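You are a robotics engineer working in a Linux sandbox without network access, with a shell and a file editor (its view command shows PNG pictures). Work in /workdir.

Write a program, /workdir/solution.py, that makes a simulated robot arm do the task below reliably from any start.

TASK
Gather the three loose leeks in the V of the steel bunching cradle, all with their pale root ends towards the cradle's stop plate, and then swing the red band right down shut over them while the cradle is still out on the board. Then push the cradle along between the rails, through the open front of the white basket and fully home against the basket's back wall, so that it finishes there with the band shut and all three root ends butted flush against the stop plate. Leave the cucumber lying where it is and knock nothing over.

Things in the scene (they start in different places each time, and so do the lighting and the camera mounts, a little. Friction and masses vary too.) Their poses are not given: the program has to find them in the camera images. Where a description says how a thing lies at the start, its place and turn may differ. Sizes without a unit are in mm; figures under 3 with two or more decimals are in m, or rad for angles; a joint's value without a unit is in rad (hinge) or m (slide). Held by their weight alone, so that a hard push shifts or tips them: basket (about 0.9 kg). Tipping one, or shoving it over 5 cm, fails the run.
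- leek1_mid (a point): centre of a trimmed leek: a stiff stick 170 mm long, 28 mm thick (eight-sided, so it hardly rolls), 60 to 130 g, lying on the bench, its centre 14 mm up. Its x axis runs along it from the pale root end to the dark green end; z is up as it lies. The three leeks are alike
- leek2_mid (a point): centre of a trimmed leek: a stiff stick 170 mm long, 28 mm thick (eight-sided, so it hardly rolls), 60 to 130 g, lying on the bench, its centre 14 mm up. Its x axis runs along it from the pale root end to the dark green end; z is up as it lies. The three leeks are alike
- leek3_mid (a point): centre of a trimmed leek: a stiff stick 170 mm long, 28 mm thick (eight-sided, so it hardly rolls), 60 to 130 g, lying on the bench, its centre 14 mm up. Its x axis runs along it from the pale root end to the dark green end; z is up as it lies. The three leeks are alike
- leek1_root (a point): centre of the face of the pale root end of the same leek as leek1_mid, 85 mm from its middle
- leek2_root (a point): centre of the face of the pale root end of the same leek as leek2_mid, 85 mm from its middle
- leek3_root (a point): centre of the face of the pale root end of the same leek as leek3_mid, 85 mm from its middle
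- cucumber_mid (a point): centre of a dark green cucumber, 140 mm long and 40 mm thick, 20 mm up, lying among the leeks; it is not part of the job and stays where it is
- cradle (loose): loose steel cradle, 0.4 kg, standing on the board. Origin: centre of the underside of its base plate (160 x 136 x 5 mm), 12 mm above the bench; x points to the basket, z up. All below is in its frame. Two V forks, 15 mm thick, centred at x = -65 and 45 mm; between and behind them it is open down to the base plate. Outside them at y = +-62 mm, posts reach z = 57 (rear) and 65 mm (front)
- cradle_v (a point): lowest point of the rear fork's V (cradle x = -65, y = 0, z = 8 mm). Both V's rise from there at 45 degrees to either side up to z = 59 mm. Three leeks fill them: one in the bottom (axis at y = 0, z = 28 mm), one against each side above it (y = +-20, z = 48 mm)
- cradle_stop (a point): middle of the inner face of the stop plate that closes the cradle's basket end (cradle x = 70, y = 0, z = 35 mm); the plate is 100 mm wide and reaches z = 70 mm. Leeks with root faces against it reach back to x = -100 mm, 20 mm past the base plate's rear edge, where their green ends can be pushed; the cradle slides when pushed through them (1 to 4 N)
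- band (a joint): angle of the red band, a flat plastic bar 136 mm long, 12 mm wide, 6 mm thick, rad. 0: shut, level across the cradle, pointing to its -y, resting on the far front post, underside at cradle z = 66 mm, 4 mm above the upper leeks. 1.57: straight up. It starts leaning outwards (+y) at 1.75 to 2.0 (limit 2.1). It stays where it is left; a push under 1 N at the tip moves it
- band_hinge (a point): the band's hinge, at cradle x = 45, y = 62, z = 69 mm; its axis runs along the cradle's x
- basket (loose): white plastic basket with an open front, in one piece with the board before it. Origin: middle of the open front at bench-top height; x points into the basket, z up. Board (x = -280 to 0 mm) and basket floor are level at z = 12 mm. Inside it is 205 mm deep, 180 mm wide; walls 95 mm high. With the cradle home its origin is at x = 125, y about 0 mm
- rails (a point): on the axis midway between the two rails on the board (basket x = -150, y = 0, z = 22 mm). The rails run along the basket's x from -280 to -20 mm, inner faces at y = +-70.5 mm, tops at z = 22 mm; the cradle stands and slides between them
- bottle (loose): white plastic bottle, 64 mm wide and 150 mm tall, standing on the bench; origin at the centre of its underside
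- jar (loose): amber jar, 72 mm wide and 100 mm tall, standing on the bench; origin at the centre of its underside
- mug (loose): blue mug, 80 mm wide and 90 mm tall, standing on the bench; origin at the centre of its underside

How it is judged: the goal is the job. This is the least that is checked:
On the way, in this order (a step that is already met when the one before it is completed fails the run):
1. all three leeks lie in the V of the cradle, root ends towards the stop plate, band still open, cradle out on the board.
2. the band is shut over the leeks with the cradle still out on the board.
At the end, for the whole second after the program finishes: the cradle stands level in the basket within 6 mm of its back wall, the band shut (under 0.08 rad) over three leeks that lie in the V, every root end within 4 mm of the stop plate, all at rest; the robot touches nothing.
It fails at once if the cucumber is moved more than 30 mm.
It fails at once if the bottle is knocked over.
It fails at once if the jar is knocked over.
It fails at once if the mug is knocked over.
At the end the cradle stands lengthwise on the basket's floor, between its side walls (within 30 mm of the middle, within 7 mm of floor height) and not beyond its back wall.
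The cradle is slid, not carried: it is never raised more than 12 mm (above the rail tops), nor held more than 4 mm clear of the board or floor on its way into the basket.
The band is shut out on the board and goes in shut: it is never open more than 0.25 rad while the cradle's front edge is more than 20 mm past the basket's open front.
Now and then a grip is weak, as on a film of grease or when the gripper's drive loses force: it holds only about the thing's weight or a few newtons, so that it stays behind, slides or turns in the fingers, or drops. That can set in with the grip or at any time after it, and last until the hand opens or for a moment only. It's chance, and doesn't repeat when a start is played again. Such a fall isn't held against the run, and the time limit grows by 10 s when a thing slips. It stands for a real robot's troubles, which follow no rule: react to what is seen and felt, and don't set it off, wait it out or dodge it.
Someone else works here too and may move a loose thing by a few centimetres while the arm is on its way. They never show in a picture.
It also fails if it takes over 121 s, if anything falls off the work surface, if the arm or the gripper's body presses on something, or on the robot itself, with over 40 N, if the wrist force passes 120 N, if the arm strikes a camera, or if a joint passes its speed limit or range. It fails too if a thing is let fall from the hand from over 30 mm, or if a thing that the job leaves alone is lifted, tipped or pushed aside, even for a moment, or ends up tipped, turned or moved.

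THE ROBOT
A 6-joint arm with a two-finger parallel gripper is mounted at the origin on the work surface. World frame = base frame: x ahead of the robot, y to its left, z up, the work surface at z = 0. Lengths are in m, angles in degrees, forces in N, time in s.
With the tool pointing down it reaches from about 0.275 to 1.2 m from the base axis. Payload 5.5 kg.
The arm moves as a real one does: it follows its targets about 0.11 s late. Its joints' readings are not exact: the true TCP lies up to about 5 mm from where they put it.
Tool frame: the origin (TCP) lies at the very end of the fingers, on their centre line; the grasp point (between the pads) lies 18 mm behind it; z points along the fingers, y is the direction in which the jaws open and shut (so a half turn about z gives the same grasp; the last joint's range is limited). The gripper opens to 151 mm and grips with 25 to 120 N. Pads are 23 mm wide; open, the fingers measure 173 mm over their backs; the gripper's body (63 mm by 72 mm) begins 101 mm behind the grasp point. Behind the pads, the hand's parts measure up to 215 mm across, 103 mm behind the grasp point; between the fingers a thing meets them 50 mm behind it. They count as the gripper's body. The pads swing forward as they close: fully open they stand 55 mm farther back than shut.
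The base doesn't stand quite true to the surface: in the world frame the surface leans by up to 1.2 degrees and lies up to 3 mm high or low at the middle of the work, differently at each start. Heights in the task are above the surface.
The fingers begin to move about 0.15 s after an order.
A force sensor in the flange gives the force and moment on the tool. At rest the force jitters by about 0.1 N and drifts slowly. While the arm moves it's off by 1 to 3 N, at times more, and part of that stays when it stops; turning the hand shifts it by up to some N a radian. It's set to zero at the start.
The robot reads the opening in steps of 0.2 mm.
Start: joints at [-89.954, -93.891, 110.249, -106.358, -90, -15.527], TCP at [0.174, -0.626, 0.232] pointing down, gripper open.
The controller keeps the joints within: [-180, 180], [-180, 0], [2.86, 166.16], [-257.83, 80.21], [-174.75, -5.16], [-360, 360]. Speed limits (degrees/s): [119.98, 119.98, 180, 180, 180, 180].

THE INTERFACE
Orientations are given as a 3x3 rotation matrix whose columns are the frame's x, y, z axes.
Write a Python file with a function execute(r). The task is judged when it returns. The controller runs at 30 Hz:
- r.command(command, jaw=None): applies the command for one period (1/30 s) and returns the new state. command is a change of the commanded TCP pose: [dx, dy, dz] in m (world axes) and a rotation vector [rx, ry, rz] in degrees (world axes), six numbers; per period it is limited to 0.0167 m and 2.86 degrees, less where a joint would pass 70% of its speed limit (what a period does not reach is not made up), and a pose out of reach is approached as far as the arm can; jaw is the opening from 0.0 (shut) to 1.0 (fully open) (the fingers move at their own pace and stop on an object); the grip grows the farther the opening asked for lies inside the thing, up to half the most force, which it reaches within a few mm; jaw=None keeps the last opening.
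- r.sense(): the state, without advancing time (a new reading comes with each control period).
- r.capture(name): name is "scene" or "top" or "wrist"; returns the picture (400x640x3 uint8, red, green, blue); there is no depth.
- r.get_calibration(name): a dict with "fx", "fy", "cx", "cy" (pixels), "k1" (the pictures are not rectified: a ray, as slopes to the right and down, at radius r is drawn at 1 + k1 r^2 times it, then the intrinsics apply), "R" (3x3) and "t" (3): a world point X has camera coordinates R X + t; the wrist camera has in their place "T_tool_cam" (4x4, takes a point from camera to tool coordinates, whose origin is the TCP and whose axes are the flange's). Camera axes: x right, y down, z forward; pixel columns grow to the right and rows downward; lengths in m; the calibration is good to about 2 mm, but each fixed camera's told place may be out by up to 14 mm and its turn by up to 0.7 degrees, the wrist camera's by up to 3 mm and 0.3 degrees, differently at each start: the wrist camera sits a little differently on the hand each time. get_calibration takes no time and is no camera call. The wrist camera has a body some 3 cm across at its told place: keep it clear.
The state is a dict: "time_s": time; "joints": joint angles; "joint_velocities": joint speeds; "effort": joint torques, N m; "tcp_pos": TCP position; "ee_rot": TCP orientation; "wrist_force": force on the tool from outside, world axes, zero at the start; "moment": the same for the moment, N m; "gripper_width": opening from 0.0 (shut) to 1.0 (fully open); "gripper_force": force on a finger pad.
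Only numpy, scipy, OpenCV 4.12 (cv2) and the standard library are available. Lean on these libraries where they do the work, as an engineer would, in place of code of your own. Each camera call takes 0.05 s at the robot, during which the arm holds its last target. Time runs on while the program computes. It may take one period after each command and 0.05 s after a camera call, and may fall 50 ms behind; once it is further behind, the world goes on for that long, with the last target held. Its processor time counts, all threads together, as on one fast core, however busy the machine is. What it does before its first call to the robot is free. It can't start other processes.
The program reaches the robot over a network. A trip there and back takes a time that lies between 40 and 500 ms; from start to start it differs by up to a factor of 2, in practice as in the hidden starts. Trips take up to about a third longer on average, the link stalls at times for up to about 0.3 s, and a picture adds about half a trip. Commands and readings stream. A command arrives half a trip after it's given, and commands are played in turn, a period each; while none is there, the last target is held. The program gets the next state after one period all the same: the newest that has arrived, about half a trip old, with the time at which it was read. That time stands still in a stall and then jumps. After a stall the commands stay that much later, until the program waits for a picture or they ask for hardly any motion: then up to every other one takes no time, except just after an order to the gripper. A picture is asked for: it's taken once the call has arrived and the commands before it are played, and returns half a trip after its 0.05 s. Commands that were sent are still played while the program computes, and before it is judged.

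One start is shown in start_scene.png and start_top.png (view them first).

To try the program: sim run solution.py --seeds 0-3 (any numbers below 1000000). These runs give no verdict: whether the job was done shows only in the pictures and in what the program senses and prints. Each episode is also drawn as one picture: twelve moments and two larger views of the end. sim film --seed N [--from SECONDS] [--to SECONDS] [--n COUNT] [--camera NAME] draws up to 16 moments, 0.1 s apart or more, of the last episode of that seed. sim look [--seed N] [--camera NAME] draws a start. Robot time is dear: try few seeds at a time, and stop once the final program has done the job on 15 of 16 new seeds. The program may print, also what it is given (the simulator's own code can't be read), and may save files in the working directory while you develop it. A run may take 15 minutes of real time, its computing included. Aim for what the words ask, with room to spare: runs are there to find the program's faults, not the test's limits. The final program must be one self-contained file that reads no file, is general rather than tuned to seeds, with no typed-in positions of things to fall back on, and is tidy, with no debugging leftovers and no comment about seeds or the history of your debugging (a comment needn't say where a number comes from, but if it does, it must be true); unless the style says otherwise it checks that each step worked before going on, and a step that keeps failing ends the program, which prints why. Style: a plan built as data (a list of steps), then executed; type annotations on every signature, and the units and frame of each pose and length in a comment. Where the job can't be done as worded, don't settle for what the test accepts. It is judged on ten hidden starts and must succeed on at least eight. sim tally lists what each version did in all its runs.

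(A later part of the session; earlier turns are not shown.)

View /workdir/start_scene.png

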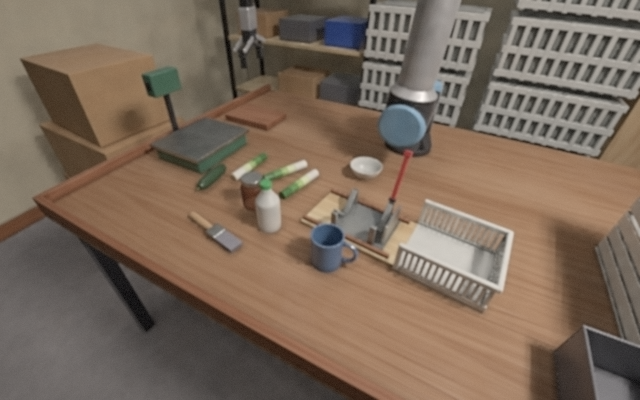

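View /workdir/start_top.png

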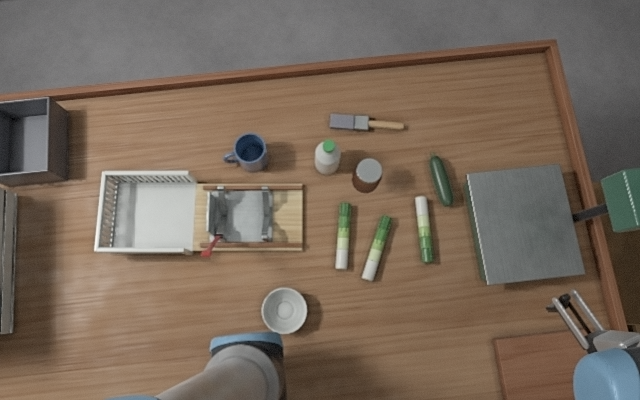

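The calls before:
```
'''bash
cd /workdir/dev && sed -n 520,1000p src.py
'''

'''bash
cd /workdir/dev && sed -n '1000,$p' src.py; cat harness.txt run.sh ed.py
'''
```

```text


def clutter_points(view: View, bench: Array, known: Sequence[Placed]) -> Array:
    """Tops (m, world) of all that is neither `known` nor seen to be bare wood.

    Narrow things count as low (leeks, the cucumber), wide ones as tall (the jar, the bottle).
    """
    floor = height_on(bench, view.eye)
    bare = is_wood(view) & (view.clear > 0)
    things = (~bare & (view.covered(corners_of(known), 4) == 0)).astype(np.uint8)
    tops = []
    for width, widest_at, top in ((4 * MM, 20 * MM, 45 * MM), (48 * MM, 100 * MM, 150 * MM)):
        size = round(width / view.pixel_size(floor + widest_at)) | 1
        disc = cv2.getStructuringElement(cv2.MORPH_ELLIPSE, (size, size))
        blobs = cv2.morphologyEx(things, cv2.MORPH_OPEN, disc)
        marks = blobs - cv2.erode(blobs, None)
        marks[::5, ::5] = blobs[::5, ::5]
        points = view.lift(np.argwhere(marks)[:, ::-1], floor + widest_at)
        tops += [points, points + (0, 0, top - widest_at)]
    return np.vstack(tops)


def height_on(bench: Array, point: Array) -> float:
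    """World height (m) of the bench top below a world point (m)."""
    return float(bench[2, 3] - bench[:2, 2] @ (point[:2] - bench[:2, 3]) / bench[2, 2])


# ---------------------------------------------------------------- the arm

RATE = 30  # control periods per s
FULL_OPENING = 151.0  # mm
TOOL_DOWN = pose(turn=(np.pi, 0, 0))  # the tool in a frame whose z is up; the camera is on that frame's +x side
HALF_TURN = pose(turn=(0, 0, np.pi))


def to_coordinates(tool: Array) -> Array:
    """A downward tool pose as x, y, z (m), lean about world x and y (rad), and heading (rad)."""
    upright = tool @ TOOL_DOWN
    axis = np.cross((0, 0, 1), upright[:3, 2])
    lean = axis / np.sinc(np.arccos(np.clip(upright[2, 2], -1, 1)) / np.pi)
    return np.r_[tool[:3, 3], lean[:2], heading(pose(turn=-lean) @ upright)]


def from_coordinates(q: Array) -> Array:
    """The inverse of `to_coordinates`."""
    return pose(q[:3], (q[3], q[4], 0)) @ pose(turn=(0, 0, q[5])) @ TOOL_DOWN


class Arm:
    """Smooth moves, the gripper and the cameras."""

    def __init__(self, robot: Any) -> None:
        self.robot = robot
        self.state = robot.sense()
        self.target = to_coordinates(self.sensed_pose())
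        base, last = np.radians(self.state["joints"][[0, 5]])
        self.wrist_offset = last - base + self.target[5]  # rad: last joint = first joint - heading + this
        self.jaw = FULL_OPENING  # mm, as ordered
        self.mount = robot.get_calibration("wrist")["T_tool_cam"]  # the wrist camera, tool frame

    @property
    def tool(self) -> Array:
        """The commanded tool pose."""
        return from_coordinates(self.target)

    @property
    def opening(self) -> float:
        """The sensed opening (mm)."""
        return float(self.state["gripper_width"] * FULL_OPENING)

    @property
    def force(self) -> Array:
        """The sensed force on the tool (N, world axes)."""
        return np.asarray(self.state["wrist_force"])

    def sensed_pose(self) -> Array:
        tool = pose(self.state["tcp_pos"])
        tool[:3, :3] = self.state["ee_rot"]
        return tool

    def step(self, target: Array) -> None:
        """Command one period's move to new coordinates."""
        turn = cv2.Rodrigues(from_coordinates(target)[:3, :3] @ self.tool[:3, :3].T)[0][:, 0]
        self.state = self.robot.command([*(target[:3] - self.target[:3]), *np.degrees(turn)], self.jaw / FULL_OPENING)
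        self.target = target

    def wait(self, seconds: float) -> None:
        for _ in range(round(seconds * RATE)):
            self.step(self.target)

    def settle_fingers(self) -> None:
        """Wait, 1.5 s at most, until the fingers are near the opening ordered."""
        for _ in range(round(1.5 * RATE)):
            if abs(self.opening - self.jaw) > 8:
                self.step(self.target)

    def path(self, tools: Sequence[Array], speed: float) -> Array:
        """Coordinates, one row per period, of a rounded path through tool poses at up to `speed` (m/s)."""
        rows = [self.target]
        for tool in tools:
            start, end = rows[-1], to_coordinates(tool)
            bearing = np.arctan2(end[1], end[0])
            headings = end[5] + 2 * np.pi * np.arange(-2, 3)
            headings = headings[np.abs(bearing - headings + self.wrist_offset) < 320 * DEG]
            end[5] = headings[np.abs(headings - start[5]).argmin()]
            change = end - start
            wrist_turn = bearing - np.arctan2(start[1], start[0]) - change[5]
            seconds = max(np.linalg.norm(change[:3]) / speed, np.linalg.norm(change[3:]) / (80 * DEG),
                          abs(wrist_turn) / (105 * DEG))
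            rows.extend(np.linspace(start, end, int(seconds * RATE) + 2)[1:])
        window = np.hanning(int(np.interp(speed, (0.02, 0.4), (5, 13))))[1:-1]
        padded = np.pad(rows, ((len(window) - 2, len(window) - 1), (0, 0)), "edge")
        return np.column_stack([np.convolve(column, window / window.sum(), "valid") for column in padded.T])

    def move(self, *tools: Array, speed: float = 0.4, until: Callable[[], bool] = lambda: False) -> bool:
        """Move through tool poses at up to `speed` (m/s); False if `until` cut the move short."""
        for row in self.path(tools, speed):
            self.step(row)
            if until():
                return False
        return True

    def feels(self, newtons: float) -> Callable[[], bool]:
        """A test for the force having changed by so much from what it is now."""
        before = self.force.copy()
        return lambda: bool(np.linalg.norm(self.force - before) > newtons)

    def look(self) -> View:
        """A wrist picture, taken with the arm and the fingers at rest, with the hand masked."""
        self.wait(0.2)
        self.settle_fingers()
        picture = self.robot.capture("wrist")
        self.state = self.robot.sense()
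        tool = self.sensed_pose()
        view = View(picture, self.robot.get_calibration("wrist"), tool @ self.mount)
        view.clear = view.unmasked([apply(tool, part) for part in hand_parts(min(self.opening, FULL_OPENING))], 4)
        return view

    def look_from_above(self) -> View:
        """A picture from the fixed top camera."""
        lens = self.robot.get_calibration("top")
        to_camera = pose(lens["t"])
        to_camera[:3, :3] = lens["R"]
        return View(self.robot.capture("top"), lens, np.linalg.inv(to_camera))


# ---------------------------------------------------------------- the job


@dataclass(frozen=True)
class Seat:
    """A leek's place in the V: its axis (y, z in mm, cradle frame) at rest and where it is let go."""
    rest: tuple[float, float]
    release: tuple[float, float]


# The last leek is let go a little up the slope, which leaves a finger room beside its neighbour.
SEATS = (Seat((0, 28), (0, 34)), Seat((20, 48), (21, 55)), Seat((-20, 48), (-23, 57.5)))
GRIP_BELOW_AXIS = 7.0  # mm from a leek's axis down to the TCP: the fingers must clear the bottom leek
GRIP_OPENING = 24.0  # mm ordered to hold a leek
RELEASE_OPENING = 34.0  # mm
LOOK_OPENING = 43.0  # mm
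WIDE_OPENING = 100.0  # mm: the fingers then hide nothing beside a leek
PUSH_OPENING = 7.0  # mm: each finger then meets the bottom leek and an upper one
BAND_FEELS_SHUT = 0.05  # rad
BAND_LOOKS_SHUT = 0.15  # rad
CLEAR_HEIGHT = 0.245  # m above the bench: over the open band
CARRY_HEIGHT = 0.175  # m above the bench: over the bottle


def in_v(y: float, z: float, gap: float) -> Array:
    """Pose (cradle frame) of a leek with its axis at y, z and its root `gap` from the stop plate (all mm)."""
    return at_mm(-15 - gap, y, z) @ HALF_TURN


def root_gap(leek: Array) -> float:
    """Distance (mm) from the root of a leek (pose in the cradle frame) to the stop plate."""
    return float(70 - apply(leek, LEEK_ENDS)[0, 0] / MM)


@dataclass
class Job:
    """The arm and what is known of the scene."""
    arm: Arm
    basket: Array = field(default_factory=pose)
    cradle: Array = field(default_factory=pose)
    band: float = 1.9  # rad
    basket_measured: bool = False  # since the cradle last turned up somewhere else
    loose: list[Array] = field(default_factory=list)  # rough poses of the leeks still to be loaded
    seated: dict[Seat, Array] = field(default_factory=dict)  # leek poses, cradle frame
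    free_place: Array | None = None  # m, world: bare bench where a leek can be laid down to grip it anew
    laid_down: int = 0  # leeks laid there so far

    def over_cradle(self, x: float, y: float, z: float) -> Array:
        """Tool pose at a point (mm, cradle frame), pointing down with the camera towards the basket."""
        return self.cradle @ at_mm(x, y, z) @ TOOL_DOWN

    def above(self, tool: Array, height: float) -> Array:
        """A tool pose moved straight up or down to a height (m) above the bench."""
        return pose((0, 0, height_on(self.basket, tool[:3, 3]) + height - tool[2, 3])) @ tool

    def near_board(self, leek: Array) -> bool:
        """Whether any part of a leek lies over the board or the basket."""
        axis = apply(within(self.basket, leek), LEEK_AXIS)
        return bool(((np.abs(axis[:, 1]) < 0.105) & (axis[:, 0] > -0.285) & (axis[:, 0] < 0.22)).any())

    def note_loose(self, leeks: Sequence[Array]) -> None:
        """Queue the loose leeks: those lying on the board first, topmost first, then the nearest."""
        def rank(leek: Array) -> float:
            local = within(self.basket, leek)[:3, 3]
            return float(-1 - local[2] if self.near_board(leek) else np.linalg.norm(leek[:2, 3] - self.cradle[:2, 3]))

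        self.loose = sorted(leeks, key=rank)

    def load(self) -> list[Placed]:
        """The band and the seated leeks, with poses in the cradle frame."""
        return [(BAND, band_pose(np.eye(4), self.band)), *((LEEK, leek) for leek in self.seated.values())]

    def station(self) -> list[Placed]:
        """The basket, the cradle and all it carries."""
        carried = [(body, self.cradle @ frame) for body, frame in self.load()]
        return [(BASKET, self.basket), (CRADLE, self.cradle), *carried]


def track_station(job: Job, view: View, held: Sequence[Placed] = (), basket_in_view: bool = False) -> bool:
    """Measure the cradle again, even if it was moved by some cm; returns whether it was."""
    before = job.cradle
    cradle = snap_to_wood(view, CRADLE, before, grid(span(0.05, 0.005), span(0.04, 0.005), span(8 * DEG, 2 * DEG)), held)
    cradle = snap_to_wood(view, CRADLE, cradle, grid(span(0.008, 0.001), span(0.005, 0.001), span(2 * DEG, DEG)),
                          held, probe=2.0)
    basket = cradle @ at_mm(-within(job.basket, before)[0, 3] / MM, 0, -12)
    if basket_in_view:
        basket = snap_to_wood(view, TRAY, basket, grid(span(0.06, 0.001), [0], [0]), probe=2.0)
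    fits = [locate_station([view], *guess, job.load(), held) for guess in ((job.basket, before), (basket, cradle))]
    basket, cradle, support = max(fits, key=lambda fit: fit[2])
    trace("track", show(within(before, cradle)), show(within(basket, cradle))[:2], fits[0][2], fits[1][2])
    if support < 0.4:
        raise StepFailed(f"the cradle's outline does not match the picture ({support:.0%})")
    moved = bool(np.linalg.norm(cradle[:2, 3] - before[:2, 3]) > 6 * MM)
    job.basket, job.cradle = basket, cradle
    job.basket_measured = basket_in_view or (job.basket_measured and not moved)
    return moved


def find_seated(job: Job, view: View) -> None:
    """Work out from a picture which seats hold a leek, the upper ones first since they hide the bottom one."""
    seated: dict[Seat, Array] = {}
    for seat in (*SEATS[1:], SEATS[0]):
        others = [(BAND, band_pose(job.cradle, job.band)), *((LEEK, job.cradle @ leek) for leek in seated.values())]
        covered = len(seated) == 2  # the bottom leek must then be there, and shows only through a slit
        clear = view.unmasked(corners_of(others), 1)
        guess, score = best_leek(view, clear, [job.cradle @ in_v(*seat.rest, 8)], grid(span(0.014, 0.001), [0], [0]))
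        if score < LEEK_SEEN and not covered:
            continue
        spread = np.array([3 * MM, 2 * MM, 3 * MM, 0.3 * DEG, DEG]) * ([1, 0.01, 0.01, 0.01, 0.01] if covered else 1)
        leek, support = locate_leek([view], guess, spread, [*others, (CRADLE, job.cradle)], (5, 3, 2))
        leek = within(job.cradle, leek)
        across, up = np.abs(apply(leek, LEEK_ENDS)[:, 1:] / MM - seat.rest).max(0)  # mm
        trace("seat", seat.rest, score, support, root_gap(leek), across, up)
        if support > 0.45 and across < 5 and up < 5.5 and -4 < root_gap(leek) < 20:
            seated[seat] = leek
        elif covered:
            seated[seat] = job.seated.get(seat, in_v(*seat.rest, 0))
    job.seated = seated if SEATS[0] in seated else {}


# ---------------------------------------------------------------- steps: getting ready


def take_overview(job: Job) -> None:
    """Find the basket, the cradle, the leeks and a bare patch of bench roughly."""
    view = job.arm.look_from_above()
    job.basket, job.cradle = spot_station(view)
    job.note_loose(spot_leeks(view, job.basket))
    trace("overview", len(job.loose))
    if not job.loose:
        raise StepFailed("no leek is in sight")
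    job.free_place = spot_free_place(view, np.mean([leek[:3, 3] for leek in job.loose], axis=0))


def calibrate_wrist_camera(job: Job) -> None:
    """Correct the wrist camera's told mount by how it sees the fully open fingers."""
    arm = job.arm
    mount, support = locate_mount(arm.look().picture, arm.robot.get_calibration("wrist"))
    trace("mount", (mount - arm.mount)[:3, 3] / MM, support)
    if support < 0.45 or np.linalg.norm((mount - arm.mount)[:3, 3]) > 7 * MM:
        raise StepFailed("the fingers do not look as expected in the wrist camera")
    arm.mount = mount


def look_from(job: Job, tool: Array) -> View:
    """Rise, go to a viewpoint above a tool pose, and look with the fingers apart."""
    arm = job.arm
    if not holds_leek(arm):
        arm.jaw = LOOK_OPENING
    arm.move(job.above(arm.tool, max(arm.tool[2, 3], 0.16)), job.above(tool, CLEAR_HEIGHT))
    return arm.look()


def look_at_mouth(job: Job) -> View:
    """Measure the basket and the cradle from where the basket's mouth is in view."""
    view = look_from(job, job.basket @ at_mm(-110, 0, 0) @ TOOL_DOWN)
    track_station(job, view, basket_in_view=True)
    return view


def look_at_v(job: Job) -> View:
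    """Look from where the whole length of the V is in view."""
    return look_from(job, job.over_cradle(-52, 0, 0))


def survey_station(job: Job) -> None:
    """Measure the basket and the cradle, height and lean included, from two viewpoints."""
    for _ in range(3):
        views = [look_at_mouth(job)]
        job.basket, job.cradle, _ = locate_station(views, job.basket, job.cradle, level=True)
        views.append(look_from(job, job.over_cradle(-70, 0, 0)))
        if not track_station(job, views[1]):
            job.band = band_angle(views[1], job.cradle)
            job.basket, job.cradle, _ = locate_station(views, job.basket, job.cradle, job.load(), level=True)
            trace("survey", show(job.cradle), show(within(job.basket, job.cradle)), job.band)
            return
    raise StepFailed("the cradle does not stay in one place")


# ---------------------------------------------------------------- steps: loading a leek


@dataclass(frozen=True)
class Grasp:
    """How to take a leek. Lengths are in mm, in the leek's frame turned by `roll` (rad) about its axis."""
    roll: float
    along: float  # this and the next two place the TCP
    across: float
    below: float
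    opening: float
    room: float  # between the hand and the nearest thing, the leek included

    def tool(self, leek: Array) -> Array:
        """The tool pose for a leek's pose; the camera is on the root's side."""
        return leek @ pose(turn=(self.roll, 0, 0)) @ at_mm(self.along, self.across, -self.below) @ HALF_TURN @ TOOL_DOWN

    @property
    def in_hand(self) -> Array:
        """The leek's pose in the tool frame once the fingers have centred and squared it."""
        return np.linalg.inv(at_mm(self.along, 0, -self.below) @ HALF_TURN @ TOOL_DOWN)

    @property
    def fits_cradle(self) -> bool:
        """Whether the leek is held well, and so that the fingers will pass between the forks."""
        return -33 <= self.along <= 22 and self.below > 3


def plan_grasp(leek: Array, clutter: Array, solids: Sequence[Placed]) -> Grasp:
    """The grasp that leaves the hand most room while staying near the leek's middle.

    `clutter` are the tops (m, world) of things to keep clear of, `solids` modelled ones.
    """
    near = [(solid, np.linalg.inv(frame)) for body, frame in solids for solid in body
            if solid.distance(apply(within(frame, leek), LEEK_AXIS)).min() < 0.07]

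    def grasps(alongs: Array, roll: float, below: float, opening: float) -> list[Grasp]:
        frame = leek @ pose(turn=(roll, 0, 0))
        tops = apply(np.linalg.inv(frame), clutter) / MM
        tops = tops[(np.abs(tops[:, :2]) < (110, 70)).all(1)]
        spots = grid(alongs, span(4, 2), [0])  # mm, in `frame`
        x, y = (np.abs(tops[:, axis] - spots[:, axis, None]) for axis in (0, 1))
        half, tip = opening / 2, tip_setback(opening) - below
        room = half - 14 - np.abs(spots[:, 1])
        for depth, outer, bottom in ((11.5, half + 11, tip), (19, half + 34, tip + 44)):  # fingers, links
            beyond = np.stack([x - depth, np.maximum(half - y, y - outer)])
            sideways = np.hypot(*beyond.clip(min=0)) + np.maximum(x - depth, y - outer).clip(max=0) * (y > half)
            room = np.minimum(room, np.maximum(sideways, bottom - tops[:, 2]).min(1, initial=np.inf))
        probes = np.vstack([(FINGER_PROBES + (0, half, tip)) * (1, side, 1) for side in SIDES])
        hand = scatter(frame, spots * MM, probes * MM)
        for solid, inverse in near:
            room = np.minimum(room, solid.distance(apply(inverse, hand)).min(1) / MM)
        return [Grasp(roll, along, across, below, opening, free) for (along, across, _), free in zip(spots, room)]

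    def merit(grasp: Grasp) -> float:
        return (min(grasp.room, 7) - 0.03 * abs(grasp.along) - 0.05 * abs(grasp.across) - 2 * abs(grasp.roll)
                - 0.3 * (GRIP_BELOW_AXIS - grasp.below) - (0 if grasp.fits_cradle else 1) + 2 * min(grasp.room - 1.5, 0))

    usual = grid([0], [GRIP_BELOW_AXIS], (34, 37, 40, 43))
    best = max((grasp for way in usual for grasp in grasps(np.arange(-33, 22, 3), *way)), key=merit)
    for way in grid(np.array([0, 12, -12, 25, -25]) * DEG, (GRIP_BELOW_AXIS, 4.5, 1.5), (39, 34)):
        if best.fits_cradle and best.room >= 4:
            break
        best = max([best, *grasps(span(72, 6), *way)], key=merit)
    return best


@dataclass(frozen=True)
class Sighting:
    """A leek as measured from above."""
    views: list[View]
    leek: Array  # pose
    aloft: bool  # it lies on something other than the bench, and perhaps at a slant
    grasp: Grasp


def study_leek(job: Job, hint: Array) -> Sighting:
    """Look from above at the leek near a rough pose, and plan its grasp."""
    arm = job.arm
    arm.move(job.above(arm.tool, CLEAR_HEIGHT))
    arm.jaw = WIDE_OPENING
    on_bench = within(job.basket, hint)
    level = slid(job.basket, (*on_bench[:2, 3], heading(on_bench)))
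    hover = job.above(level @ at_mm(35, 0, 0) @ HALF_TURN @ TOOL_DOWN, CLEAR_HEIGHT)
    arm.move(hover)
    views = [arm.look()]
    carried = job.station()[2:]
    leeks = spot_leeks(views[0], job.basket, carried, aloft=job.near_board(hint))
    if not leeks:
        raise StepFailed("no leek lies where one was expected")
    leeks.sort(key=lambda leek: np.linalg.norm((apply(leek, LEEK_ENDS) - apply(hint, LEEK_ENDS))[:, :2], axis=1).sum())
    leek, support = locate_leek(views, leeks[0], (5 * MM, 4 * MM, 12 * MM, 0.01 * DEG, 3 * DEG), carried)
    aloft = bool(within(job.basket, leek)[2, 3] > 21 * MM or job.near_board(leek) or support < 0.6)
    if aloft:
        arm.move(hover @ at_mm(0, 80, 0))
        views.append(arm.look())
        leek, support = triangulate_leek(views, leek, job.station())
    if support < 0.4:
        raise StepFailed("the leek's outline does not match the picture")
    solids = job.station() + [(LEEK, other) for other in leeks[1:] if job.near_board(other)]
    clutter = clutter_points(views[0], job.basket, [(LEEK, leek), *solids])
    grasp = plan_grasp(leek, clutter, [*solids, (BENCH, job.basket if aloft else leek @ at_mm(0, 0, -14))])
    trace("study", show(within(job.basket, leek)), support, np.array([grasp.roll, grasp.along, grasp.across, grasp.below, grasp.opening, grasp.room]), aloft)
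    return Sighting(views, leek, aloft, grasp)


def confirm_leek(job: Job, sighting: Sighting, close: View) -> Array | None:
    """The leek's final pose with the help of a close picture, or None if it is no longer where it was seen."""
    nudges = grid(span(0.012, 0.002), span(0.012, 0.002), [0])
    leek, score = best_leek(close, close.clear, [sighting.leek], nudges)
    leek, support = locate_leek([close], leek, (4 * MM, 3 * MM, 3 * MM, 0.01 * DEG, 2 * DEG), job.station())
    trace("close", show(within(sighting.leek, leek)), score, support)
    if score < LEEK_SEEN or support < 0.4 or np.abs(within(sighting.leek, leek)[:2, 3]).max() > 5 * MM:
        return None
    pitch = 3 * DEG if sighting.aloft else 0.01 * DEG
    leek, _ = locate_leek([*sighting.views, close], leek, (2 * MM, 2 * MM, 3 * MM, pitch, DEG), job.station(), (3, 2))
    return locate_leek([close], leek, (2 * MM, 2 * MM, 0.01 * MM, 0.01 * DEG, DEG), job.station(), (2,))[0]


def holds_leek(arm: Arm) -> bool:
    """Whether something keeps the gripping fingers from reaching the opening ordered."""
    return arm.jaw == GRIP_OPENING and (arm.state["gripper_force"] > 0.5 or arm.opening > GRIP_OPENING + 0.7)


def pick_leek(job: Job, hint: Array) -> Grasp:
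    """Take the leek near a rough pose and lift it."""
    arm = job.arm
    for _ in range(4):
        sighting = study_leek(job, hint)
        hint, grasp = sighting.leek, sighting.grasp
        if grasp.room < (-1.5 if sighting.aloft else 0):  # other leeks give way a little
            job.loose.append(hint)
            raise StepFailed("there is no room for the fingers beside the leek")
        arm.jaw = grasp.opening
        ready = grasp.tool(hint) @ at_mm(0, 0, -42)
        arm.move(job.above(ready, CLEAR_HEIGHT if sighting.aloft else CARRY_HEIGHT))
        arm.settle_fingers()
        arm.move(ready)
        leek = confirm_leek(job, sighting, arm.look())
        if leek is None:
            print("The leek has moved; looking again.")
            continue
        trace("final", show(within(job.basket, leek)))
        tool = grasp.tool(leek)
        speed = 0.08 if grasp.room > 3 and not sighting.aloft else 0.012
        arm.move(tool @ at_mm(0, 0, -30), speed=0.08)
        if not arm.move(tool, speed=speed, until=arm.feels(8)):
            print("The fingers met something on the way down; looking again.")
            arm.move(tool @ at_mm(0, 0, -42), speed=0.2)
            continue
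        arm.wait(0.1)
        arm.jaw = GRIP_OPENING
        arm.wait(0.45)
        if abs(leek[2, 0]) > 0.1:  # a slanting leek's low end may be under a fork: draw it out first
            arm.move(pose(np.sign(leek[2, 0]) * 25 * MM * leek[:3, 0] + (0, 0, 4 * MM)) @ tool, speed=0.05)
        height = CLEAR_HEIGHT if sighting.aloft else CARRY_HEIGHT
```

```text
        height = CLEAR_HEIGHT if sighting.aloft else CARRY_HEIGHT
        arm.move(job.above(arm.tool, height), speed=0.15 if sighting.aloft else 0.3)
        trace("lifted", arm.opening, arm.state["gripper_force"])
        if holds_leek(arm):
            return grasp
        if job.near_board(leek):
            raise StepFailed("the leek slipped out of the hand")
        print("The leek stayed behind; trying again.")
    raise StepFailed("the leek could not be picked up")


def measure_in_hand(arm: Arm, view: View, expected: Array) -> Array:
    """The held leek's pose in the tool frame, given where it should be."""
    if not holds_leek(arm):
        raise StepFailed("the leek slipped out of the hand")
    tool = arm.sensed_pose()
    pads = tool @ at_mm(0, 0, -GRIP_BELOW_AXIS)
    swings = [pads @ pose(turn=(0, side * swing, 0)) @ within(pads, tool @ expected)
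              for side in SIDES for swing in np.arange(12, 61, 6) * DEG]
    moves = grid(span(0.02, 0.002), [0], [0])
    straight, score = best_leek(view, view.clear, [tool @ expected], moves)
    swung, swung_score = best_leek(view, view.clear, swings, moves)
    spread = np.array([4 * MM, 1 * MM, 3 * MM, 5 * DEG, 0.7 * DEG])
    leek, support = locate_leek([view], swung if swung_score > score + 0.06 else straight, spread, (), (7, 5, 3, 2))
    swing = abs(np.arcsin(within(tool, leek)[2, 0]))
    trace("in hand", show(within(tool @ expected, leek)), score, swung_score, support, arm.opening)
    if swing > 15 * DEG:
        raise StepFailed("the leek has turned in the fingers")
    if swing < 3.5 * DEG:  # less than one picture can tell
        leek, support = locate_leek([view], straight, spread * (1, 1, 1, 0.001, 1), (), (7, 5, 3, 2))
    if max(score, swung_score) < LEEK_SEEN or support < 0.4:
        raise StepFailed("the leek is not seen in the hand")
    return within(tool, leek)


def place_leek(job: Job, seat: Seat, in_hand: Array) -> None:
    """Lay the held leek (pose in the tool frame) in a seat."""
    arm = job.arm

    def tool_for(z: float, gap: float) -> Array:
        return job.cradle @ in_v(seat.release[0], z, gap) @ np.linalg.inv(in_hand)

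    def lost() -> bool:
        return not holds_leek(arm)

    route = [job.above(tool_for(105, 7), arm.tool[2, 3] - height_on(job.basket, arm.target))]
    for _ in range(3):
        if not arm.move(*route, tool_for(105, 7), until=lost):
            raise StepFailed("the leek slipped out of the hand")
        view = arm.look()
        in_hand = measure_in_hand(arm, view, in_hand)
        route = []
        if not track_station(job, view, [(LEEK, arm.sensed_pose() @ in_hand)]):
            break
    height = seat.release[1]
    bumped = arm.feels(8)
    if (arm.move(tool_for(90, 7), tool_for(height + 18, 6), speed=0.15, until=lost)
            and not arm.move(tool_for(height, 1.5), speed=0.035, until=lambda: lost() or bumped())):
        trace("bumped or lost", arm.force, arm.opening)
        arm.move(arm.tool @ at_mm(0, 0, -4), speed=0.1)
    let_go(arm)


def let_go(arm: Arm) -> None:
    """Open the fingers a little and draw them off the leek."""
    arm.wait(0.1)
    arm.jaw = RELEASE_OPENING
    arm.wait(0.4)
    arm.move(arm.tool @ at_mm(0, 0, -25), speed=0.12)


def lay_down(job: Job, in_hand: Array) -> None:
    """Lay the held leek (pose in the tool frame) on bare bench; slowly, since it may hang askew."""
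    arm = job.arm
    if job.free_place is None:
        raise StepFailed("there is no bare bench to lay the leek on")
    x, y, _ = apply(np.linalg.inv(job.basket), job.free_place) / MM
    leek = job.basket @ at_mm(x, y + (0, 60, -60)[job.laid_down % 3], 20) @ HALF_TURN
    tool = leek @ np.linalg.inv(in_hand)
    job.laid_down += 1
    if arm.move(job.above(arm.tool, CLEAR_HEIGHT), job.above(tool, CLEAR_HEIGHT), tool @ at_mm(0, 0, -85),
                until=lambda: not holds_leek(arm)):
        arm.wait(0.3)
        bumped = arm.feels(25)
        if arm.move(tool, speed=0.05, until=lambda: bumped() or not holds_leek(arm)):
            job.loose.append(leek)
    let_go(arm)


def load_leek(job: Job) -> None:
    """Move the next loose leek into the next free seat, or else to where it can be gripped better."""
    if holds_leek(job.arm):
        raise StepFailed("the hand is not free")
    if not job.loose:
        raise StepFailed("no loose leek is in sight")
    hint = job.loose.pop(0)
    unaccounted = len(job.seated) + len(job.loose) < 2
    v_in_doubt = any(map(job.near_board, job.loose)) or (unaccounted and job.near_board(hint))
    grasp = pick_leek(job, hint)
    try:
        if v_in_doubt or not grasp.fits_cradle:
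            raise StepFailed("the leek has to be laid down first")
        place_leek(job, next(seat for seat in SEATS if seat not in job.seated), grasp.in_hand)
    except StepFailed:
        if holds_leek(job.arm):
            lay_down(job, grasp.in_hand)
        raise


def check_loaded(count: int, job: Job) -> None:
    """See that `count` leeks lie in the V, and note where the others are."""
    view = look_at_v(job)
    track_station(job, view)
    if not job.basket_measured:
        look_at_mouth(job)
        view = look_at_v(job)
        track_station(job, view)
    job.band = band_angle(view, job.cradle)
    find_seated(job, view)
    if len(job.seated) + len(job.loose) != 3 or any(map(job.near_board, job.loose)):
        carried = job.station()[2:]
        strays = [locate_leek([view], leek, (5 * MM, 4 * MM, 12 * MM, 5 * DEG, 3 * DEG), carried)[0]
                  for leek in spot_leeks(view, job.basket, carried, aloft=True) if job.near_board(leek)]
        known = job.station()[1:] + [(LEEK, leek) for leek in strays]
        job.note_loose(strays + spot_leeks(job.arm.look_from_above(), job.basket, known))
        del job.loose[3 - len(job.seated):]
        trace("stock", len(strays), [show(within(job.basket, l)) for l in job.loose])
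    if len(job.seated) < count:
        raise StepFailed(f"{len(job.seated)} leeks lie in the V, not {count}")


# ---------------------------------------------------------------- steps: the band and the push


def shut_band(job: Job) -> None:
    """Sweep the band over with the shut fingertips, and press it down until it is felt to stop."""
    arm = job.arm
    arm.jaw = 0.0

    def touching(angle: float) -> Array:
        """Tool pose with the fingertips' leading edge on the band's back, 120 mm from the hinge.

        Further down the band, its tip would catch under the fingers' brackets.
        """
        edge = apply(band_pose(np.eye(4), angle), (0, -120 * MM, 3 * MM)) / MM  # cradle frame
        return job.over_cradle(45, edge[1] + 10.5, edge[2])

    start = touching(min(job.band + 0.1, 2.1)) @ at_mm(0, -20, 0)
    arm.move(job.above(start, CLEAR_HEIGHT), start, speed=0.3)
    arm.wait(0.3)
    arc = [touching(angle) for angle in np.linspace(min(job.band + 0.1, 2.1), 0.14, 16)]
    if not arm.move(*arc, speed=0.12, until=arm.feels(12)):
        arm.move(arm.tool @ at_mm(0, -10, -30))
        raise StepFailed("the band jams")
    if arm.move(touching(0.035), speed=0.012, until=arm.feels(5)):
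        arm.wait(0.3)
        arm.move(touching(-0.035), speed=0.003, until=arm.feels(2))
    job.band = float((within(job.cradle, arm.sensed_pose())[2, 3] / MM - 72) / 120)
    trace("band", job.band, arm.force)
    arm.move(arm.tool @ at_mm(0, 0, -30), speed=0.15)


def check_band(job: Job) -> None:
    """See that the band stays down, and measure the basket's mouth for the push.

    From above, small angles hardly show: those are judged by where the band was felt to stop.
    """
    felt = job.band
    view = look_at_mouth(job)
    seen = band_angle(view, job.cradle)
    job.band = seen if seen > BAND_LOOKS_SHUT else felt
    trace("band angle", seen, show(within(job.basket, job.cradle)))
    if job.band > BAND_FEELS_SHUT:
        raise StepFailed(f"the band stands {job.band:.2f} rad open")


def push_home(job: Job) -> None:
    """Push on the three green ends at once until the cradle is felt to meet the back wall."""
    arm = job.arm
    behind = -111.5  # mm, cradle x of the TCP when it touches leeks that are flush with the stop plate
    height = 33.0  # mm, cradle z of the TCP: on the bottom leek's end, yet above a cucumber beside the board
    slack = max([0.0, *map(root_gap, job.seated.values())])  # mm
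    if within(job.basket, job.cradle)[0, 3] < -0.08:
        arm.jaw = PUSH_OPENING
        hover = job.over_cradle(behind - slack - 8, 0, height + 50)
        arm.move(job.above(hover, 0.17), hover)
        if track_station(job, arm.look()):
            look_at_mouth(job)
            raise StepFailed("the cradle has been moved")
    arm.jaw = PUSH_OPENING
    start = job.over_cradle(behind - slack - 8, 0, height)
    arm.move(start @ at_mm(0, 0, -50))
    if not arm.move(start, speed=0.06, until=arm.feels(10)):
        arm.move(start @ at_mm(0, 0, -80))
        raise StepFailed("something is in the way behind the cradle")

    def short_of_home(distance: float) -> Array:
        """Tool pose that leaves the cradle `distance` (mm) from home; it sinks a little so as never to lift."""
        return job.basket @ at_mm(125 + behind - distance, 0, 12 + height - 1) @ TOOL_DOWN

    def to_go() -> float:
        """How far (mm) the sensed tool pose leaves the cradle from home."""
        return float(-within(short_of_home(0), arm.sensed_pose())[0, 3] / MM)

    arm.wait(0.2)
    jammed = arm.feels(15)
    if (arm.move(job.over_cradle(behind + 3, 0, height), speed=0.025, until=jammed)
            and arm.move(short_of_home(min(slack + 10, to_go())), speed=0.07, until=jammed)
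            and arm.move(short_of_home(min(4, to_go())), speed=0.012, until=jammed)):
        at_wall = arm.feels(2)
        arm.move(short_of_home(-5), speed=0.004, until=lambda: jammed() or (at_wall() and to_go() < 0))
    trace("pushed", to_go(), arm.force)
    job.cradle = job.basket @ at_mm(125 - max(to_go(), 0), 0, 12)
    job.seated = {seat: in_v(*seat.rest, 0) for seat in SEATS}
    overshoot = pose(job.basket[:3, 0] * max(-to_go(), 0) * MM)
    job.basket, job.cradle = overshoot @ job.basket, overshoot @ job.cradle
    arm.move(arm.tool @ at_mm(-12, 0, 0), speed=0.05)


def check_home(job: Job) -> None:
    """See that the cradle stands at the back wall with the band shut and the roots flush.

    The steel is faint against the basket, so the roots are measured from the back wall: their
    slack is the cradle's distance from home and their own from the stop plate together.
    """
    view = look_from(job, job.over_cradle(-52, 40, 0))
    job.basket, job.cradle, _ = locate_station([view], job.basket, job.cradle, job.load())
    find_seated(job, view)
    if len(job.seated) < 3:
        raise StepFailed("the leeks no longer lie in the V")
    short = 125 - within(job.basket, job.cradle)[0, 3] / MM
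    slack = short + max(map(root_gap, job.seated.values()))
    along, across, _ = np.mean([job.seated[seat][:3, 3] for seat in SEATS[1:]], axis=0) / MM
    band = band_angle(view, job.cradle @ at_mm(along + 15 if slack < 3 else 0, across, 0))
    trace("home", show(within(job.basket, job.cradle)), band, slack, show(job.basket))
    if slack > 3:
        raise StepFailed(f"the roots are {slack:.1f} mm short of home")
    if band > BAND_LOOKS_SHUT:
        raise StepFailed(f"the band stands {band:.2f} rad open")


# ---------------------------------------------------------------- the plan


@dataclass(frozen=True)
class Step:
    """One step of the plan: an action, a check of its outcome, and how often it may be tried."""
    name: str
    act: Callable[[Job], None]
    check: Callable[[Job], None] | None = None  # None: the action checks itself
    attempts: int = 2


PLAN = [
    Step("find the things on the bench", take_overview),
    Step("calibrate the wrist camera", calibrate_wrist_camera),
    Step("survey the cradle", survey_station),
    Step("load the first leek", load_leek, partial(check_loaded, 1), attempts=6),
    Step("load the second leek", load_leek, partial(check_loaded, 2), attempts=6),
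    Step("load the third leek", load_leek, partial(check_loaded, 3), attempts=6),
    Step("shut the band", shut_band, check_band, attempts=3),
    Step("push the cradle home", push_home, check_home, attempts=3),
]


def attempt(step: Step, job: Job) -> bool:
    """Try a step once. Its check has the last word, and brings what is known of the scene up to date."""
    worked = False
    for action in filter(None, (step.act, step.check)):
        try:
            action(job)
            worked = True
        except StepFailed as trouble:
            print(f"{step.name}: {trouble}")
            worked = False
    return worked


def execute(r: Any) -> None:
    """Carry out the plan; a step that keeps failing ends it."""
    job = Job(Arm(r))
    for step in PLAN:
        if not any(attempt(step, job) for _ in range(step.attempts)):
            print(f"Stopped: could not {step.name} in {step.attempts} attempts.")
            return
        print(f"{job.arm.state['time_s']:5.1f} s  done: {step.name}")


import pickle as _pk, os as _os, traceback as _tb
np.set_printoptions(precision=2,suppress=True,linewidth=200)
_R=[None]
def show(F): return np.r_[F[:3,3]*1e3,np.degrees([F[2,0],F[2,1],heading(F)])]
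def trace(*a):
    print('   ',round(_R[0].sense()['time_s'],1) if _R[0] else '',*[round(float(x),2) if isinstance(x,(float,np.floating)) else x for x in a])
class _Rec:
    def __init__(s,r): s.r=r; s.caps=[]; s.log=[]; s.g=False; s.n=0; s.left=9; rng=np.random.default_rng(int(abs(r.get_calibration('top')['t'][1])*1e7)); s.N=rng.choice([1,2,2,3,3]); s.D=rng.uniform(*(DROP or (0,1)))
    def sense(s): return s.r.sense()
    def get_calibration(s,n): return s.r.get_calibration(n)
    def command(s,c,jaw=None):
        if DROP and _J and jaw is not None:
            g=abs(jaw*151-GRIP_OPENING)<.01
            if g and not s.g: s.n+=1
            s.g=g; st=s.r.sense(); d=np.linalg.norm(_J[0].arm.target[:2]-_J[0].cradle[:2,3])
            if g and s.n==s.N and s.left>0 and (s.left<9 or (d<s.D and st['tcp_pos'][2]>.11)):
                if s.left==9: print('INJECT drop',s.n,round(d,3),st['time_s'])
                s.left-=1; jaw=60/151 if s.left>5 else 40/151
        st=s.r.command(c,jaw); s.log.append((list(c),jaw,st)); return st
    def capture(s,n):
        im=s.r.capture(n); s.caps.append((n,im,s.r.sense(),s.r.get_calibration(n))); return im
_J=[]; _att=attempt
def attempt(step,job):
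    _J[:]=[job]; return _att(step,job)
_execute=execute
def execute(r):
    rec=_Rec(r); _R[0]=r
    try: _execute(rec)
    except Exception: print(_tb.format_exc())
    finally:
        k=int(abs(r.get_calibration('top')['t'][0])*1e6)%100000
        _pk.dump((rec.caps,rec.log),open(f'/workdir/dev/d/run_{k}.pkl','wb')); print('rec',k)
#!/bin/bash
cd /workdir; cat dev/src.py dev/harness.txt > dev/prog.py; echo "DROP=${2:-None}" >> dev/prog.py; sim run dev/prog.py --seeds $1 > dev/out.txt 2>&1; cat dev/out.txt >> dev/all.txt
python3 - <<'P'
import re,os
seed=None
for l in open('/workdir/dev/out.txt'):
    m=re.match(r'seed (\d+):',l)
    if m: seed=m.group(1)
    m=re.search(r'rec (\d+)',l)
    if m: os.replace(f'/workdir/dev/d/run_{m.group(1)}.pkl',f'/workdir/dev/d/r{seed}.pkl')
P
cat dev/out.txt
s=open('/workdir/dev/src.py').read()
def rep(a,b):
    global s
    assert s.count(a)==1,(s.count(a),a); s=s.replace(a,b)
def between(a,b,new):
    global s
    i=s.index(a); j=s.index(b,i); s=s[:i]+new+s[j:]
def save(): open('/workdir/dev/src.py','w').write(s)
```

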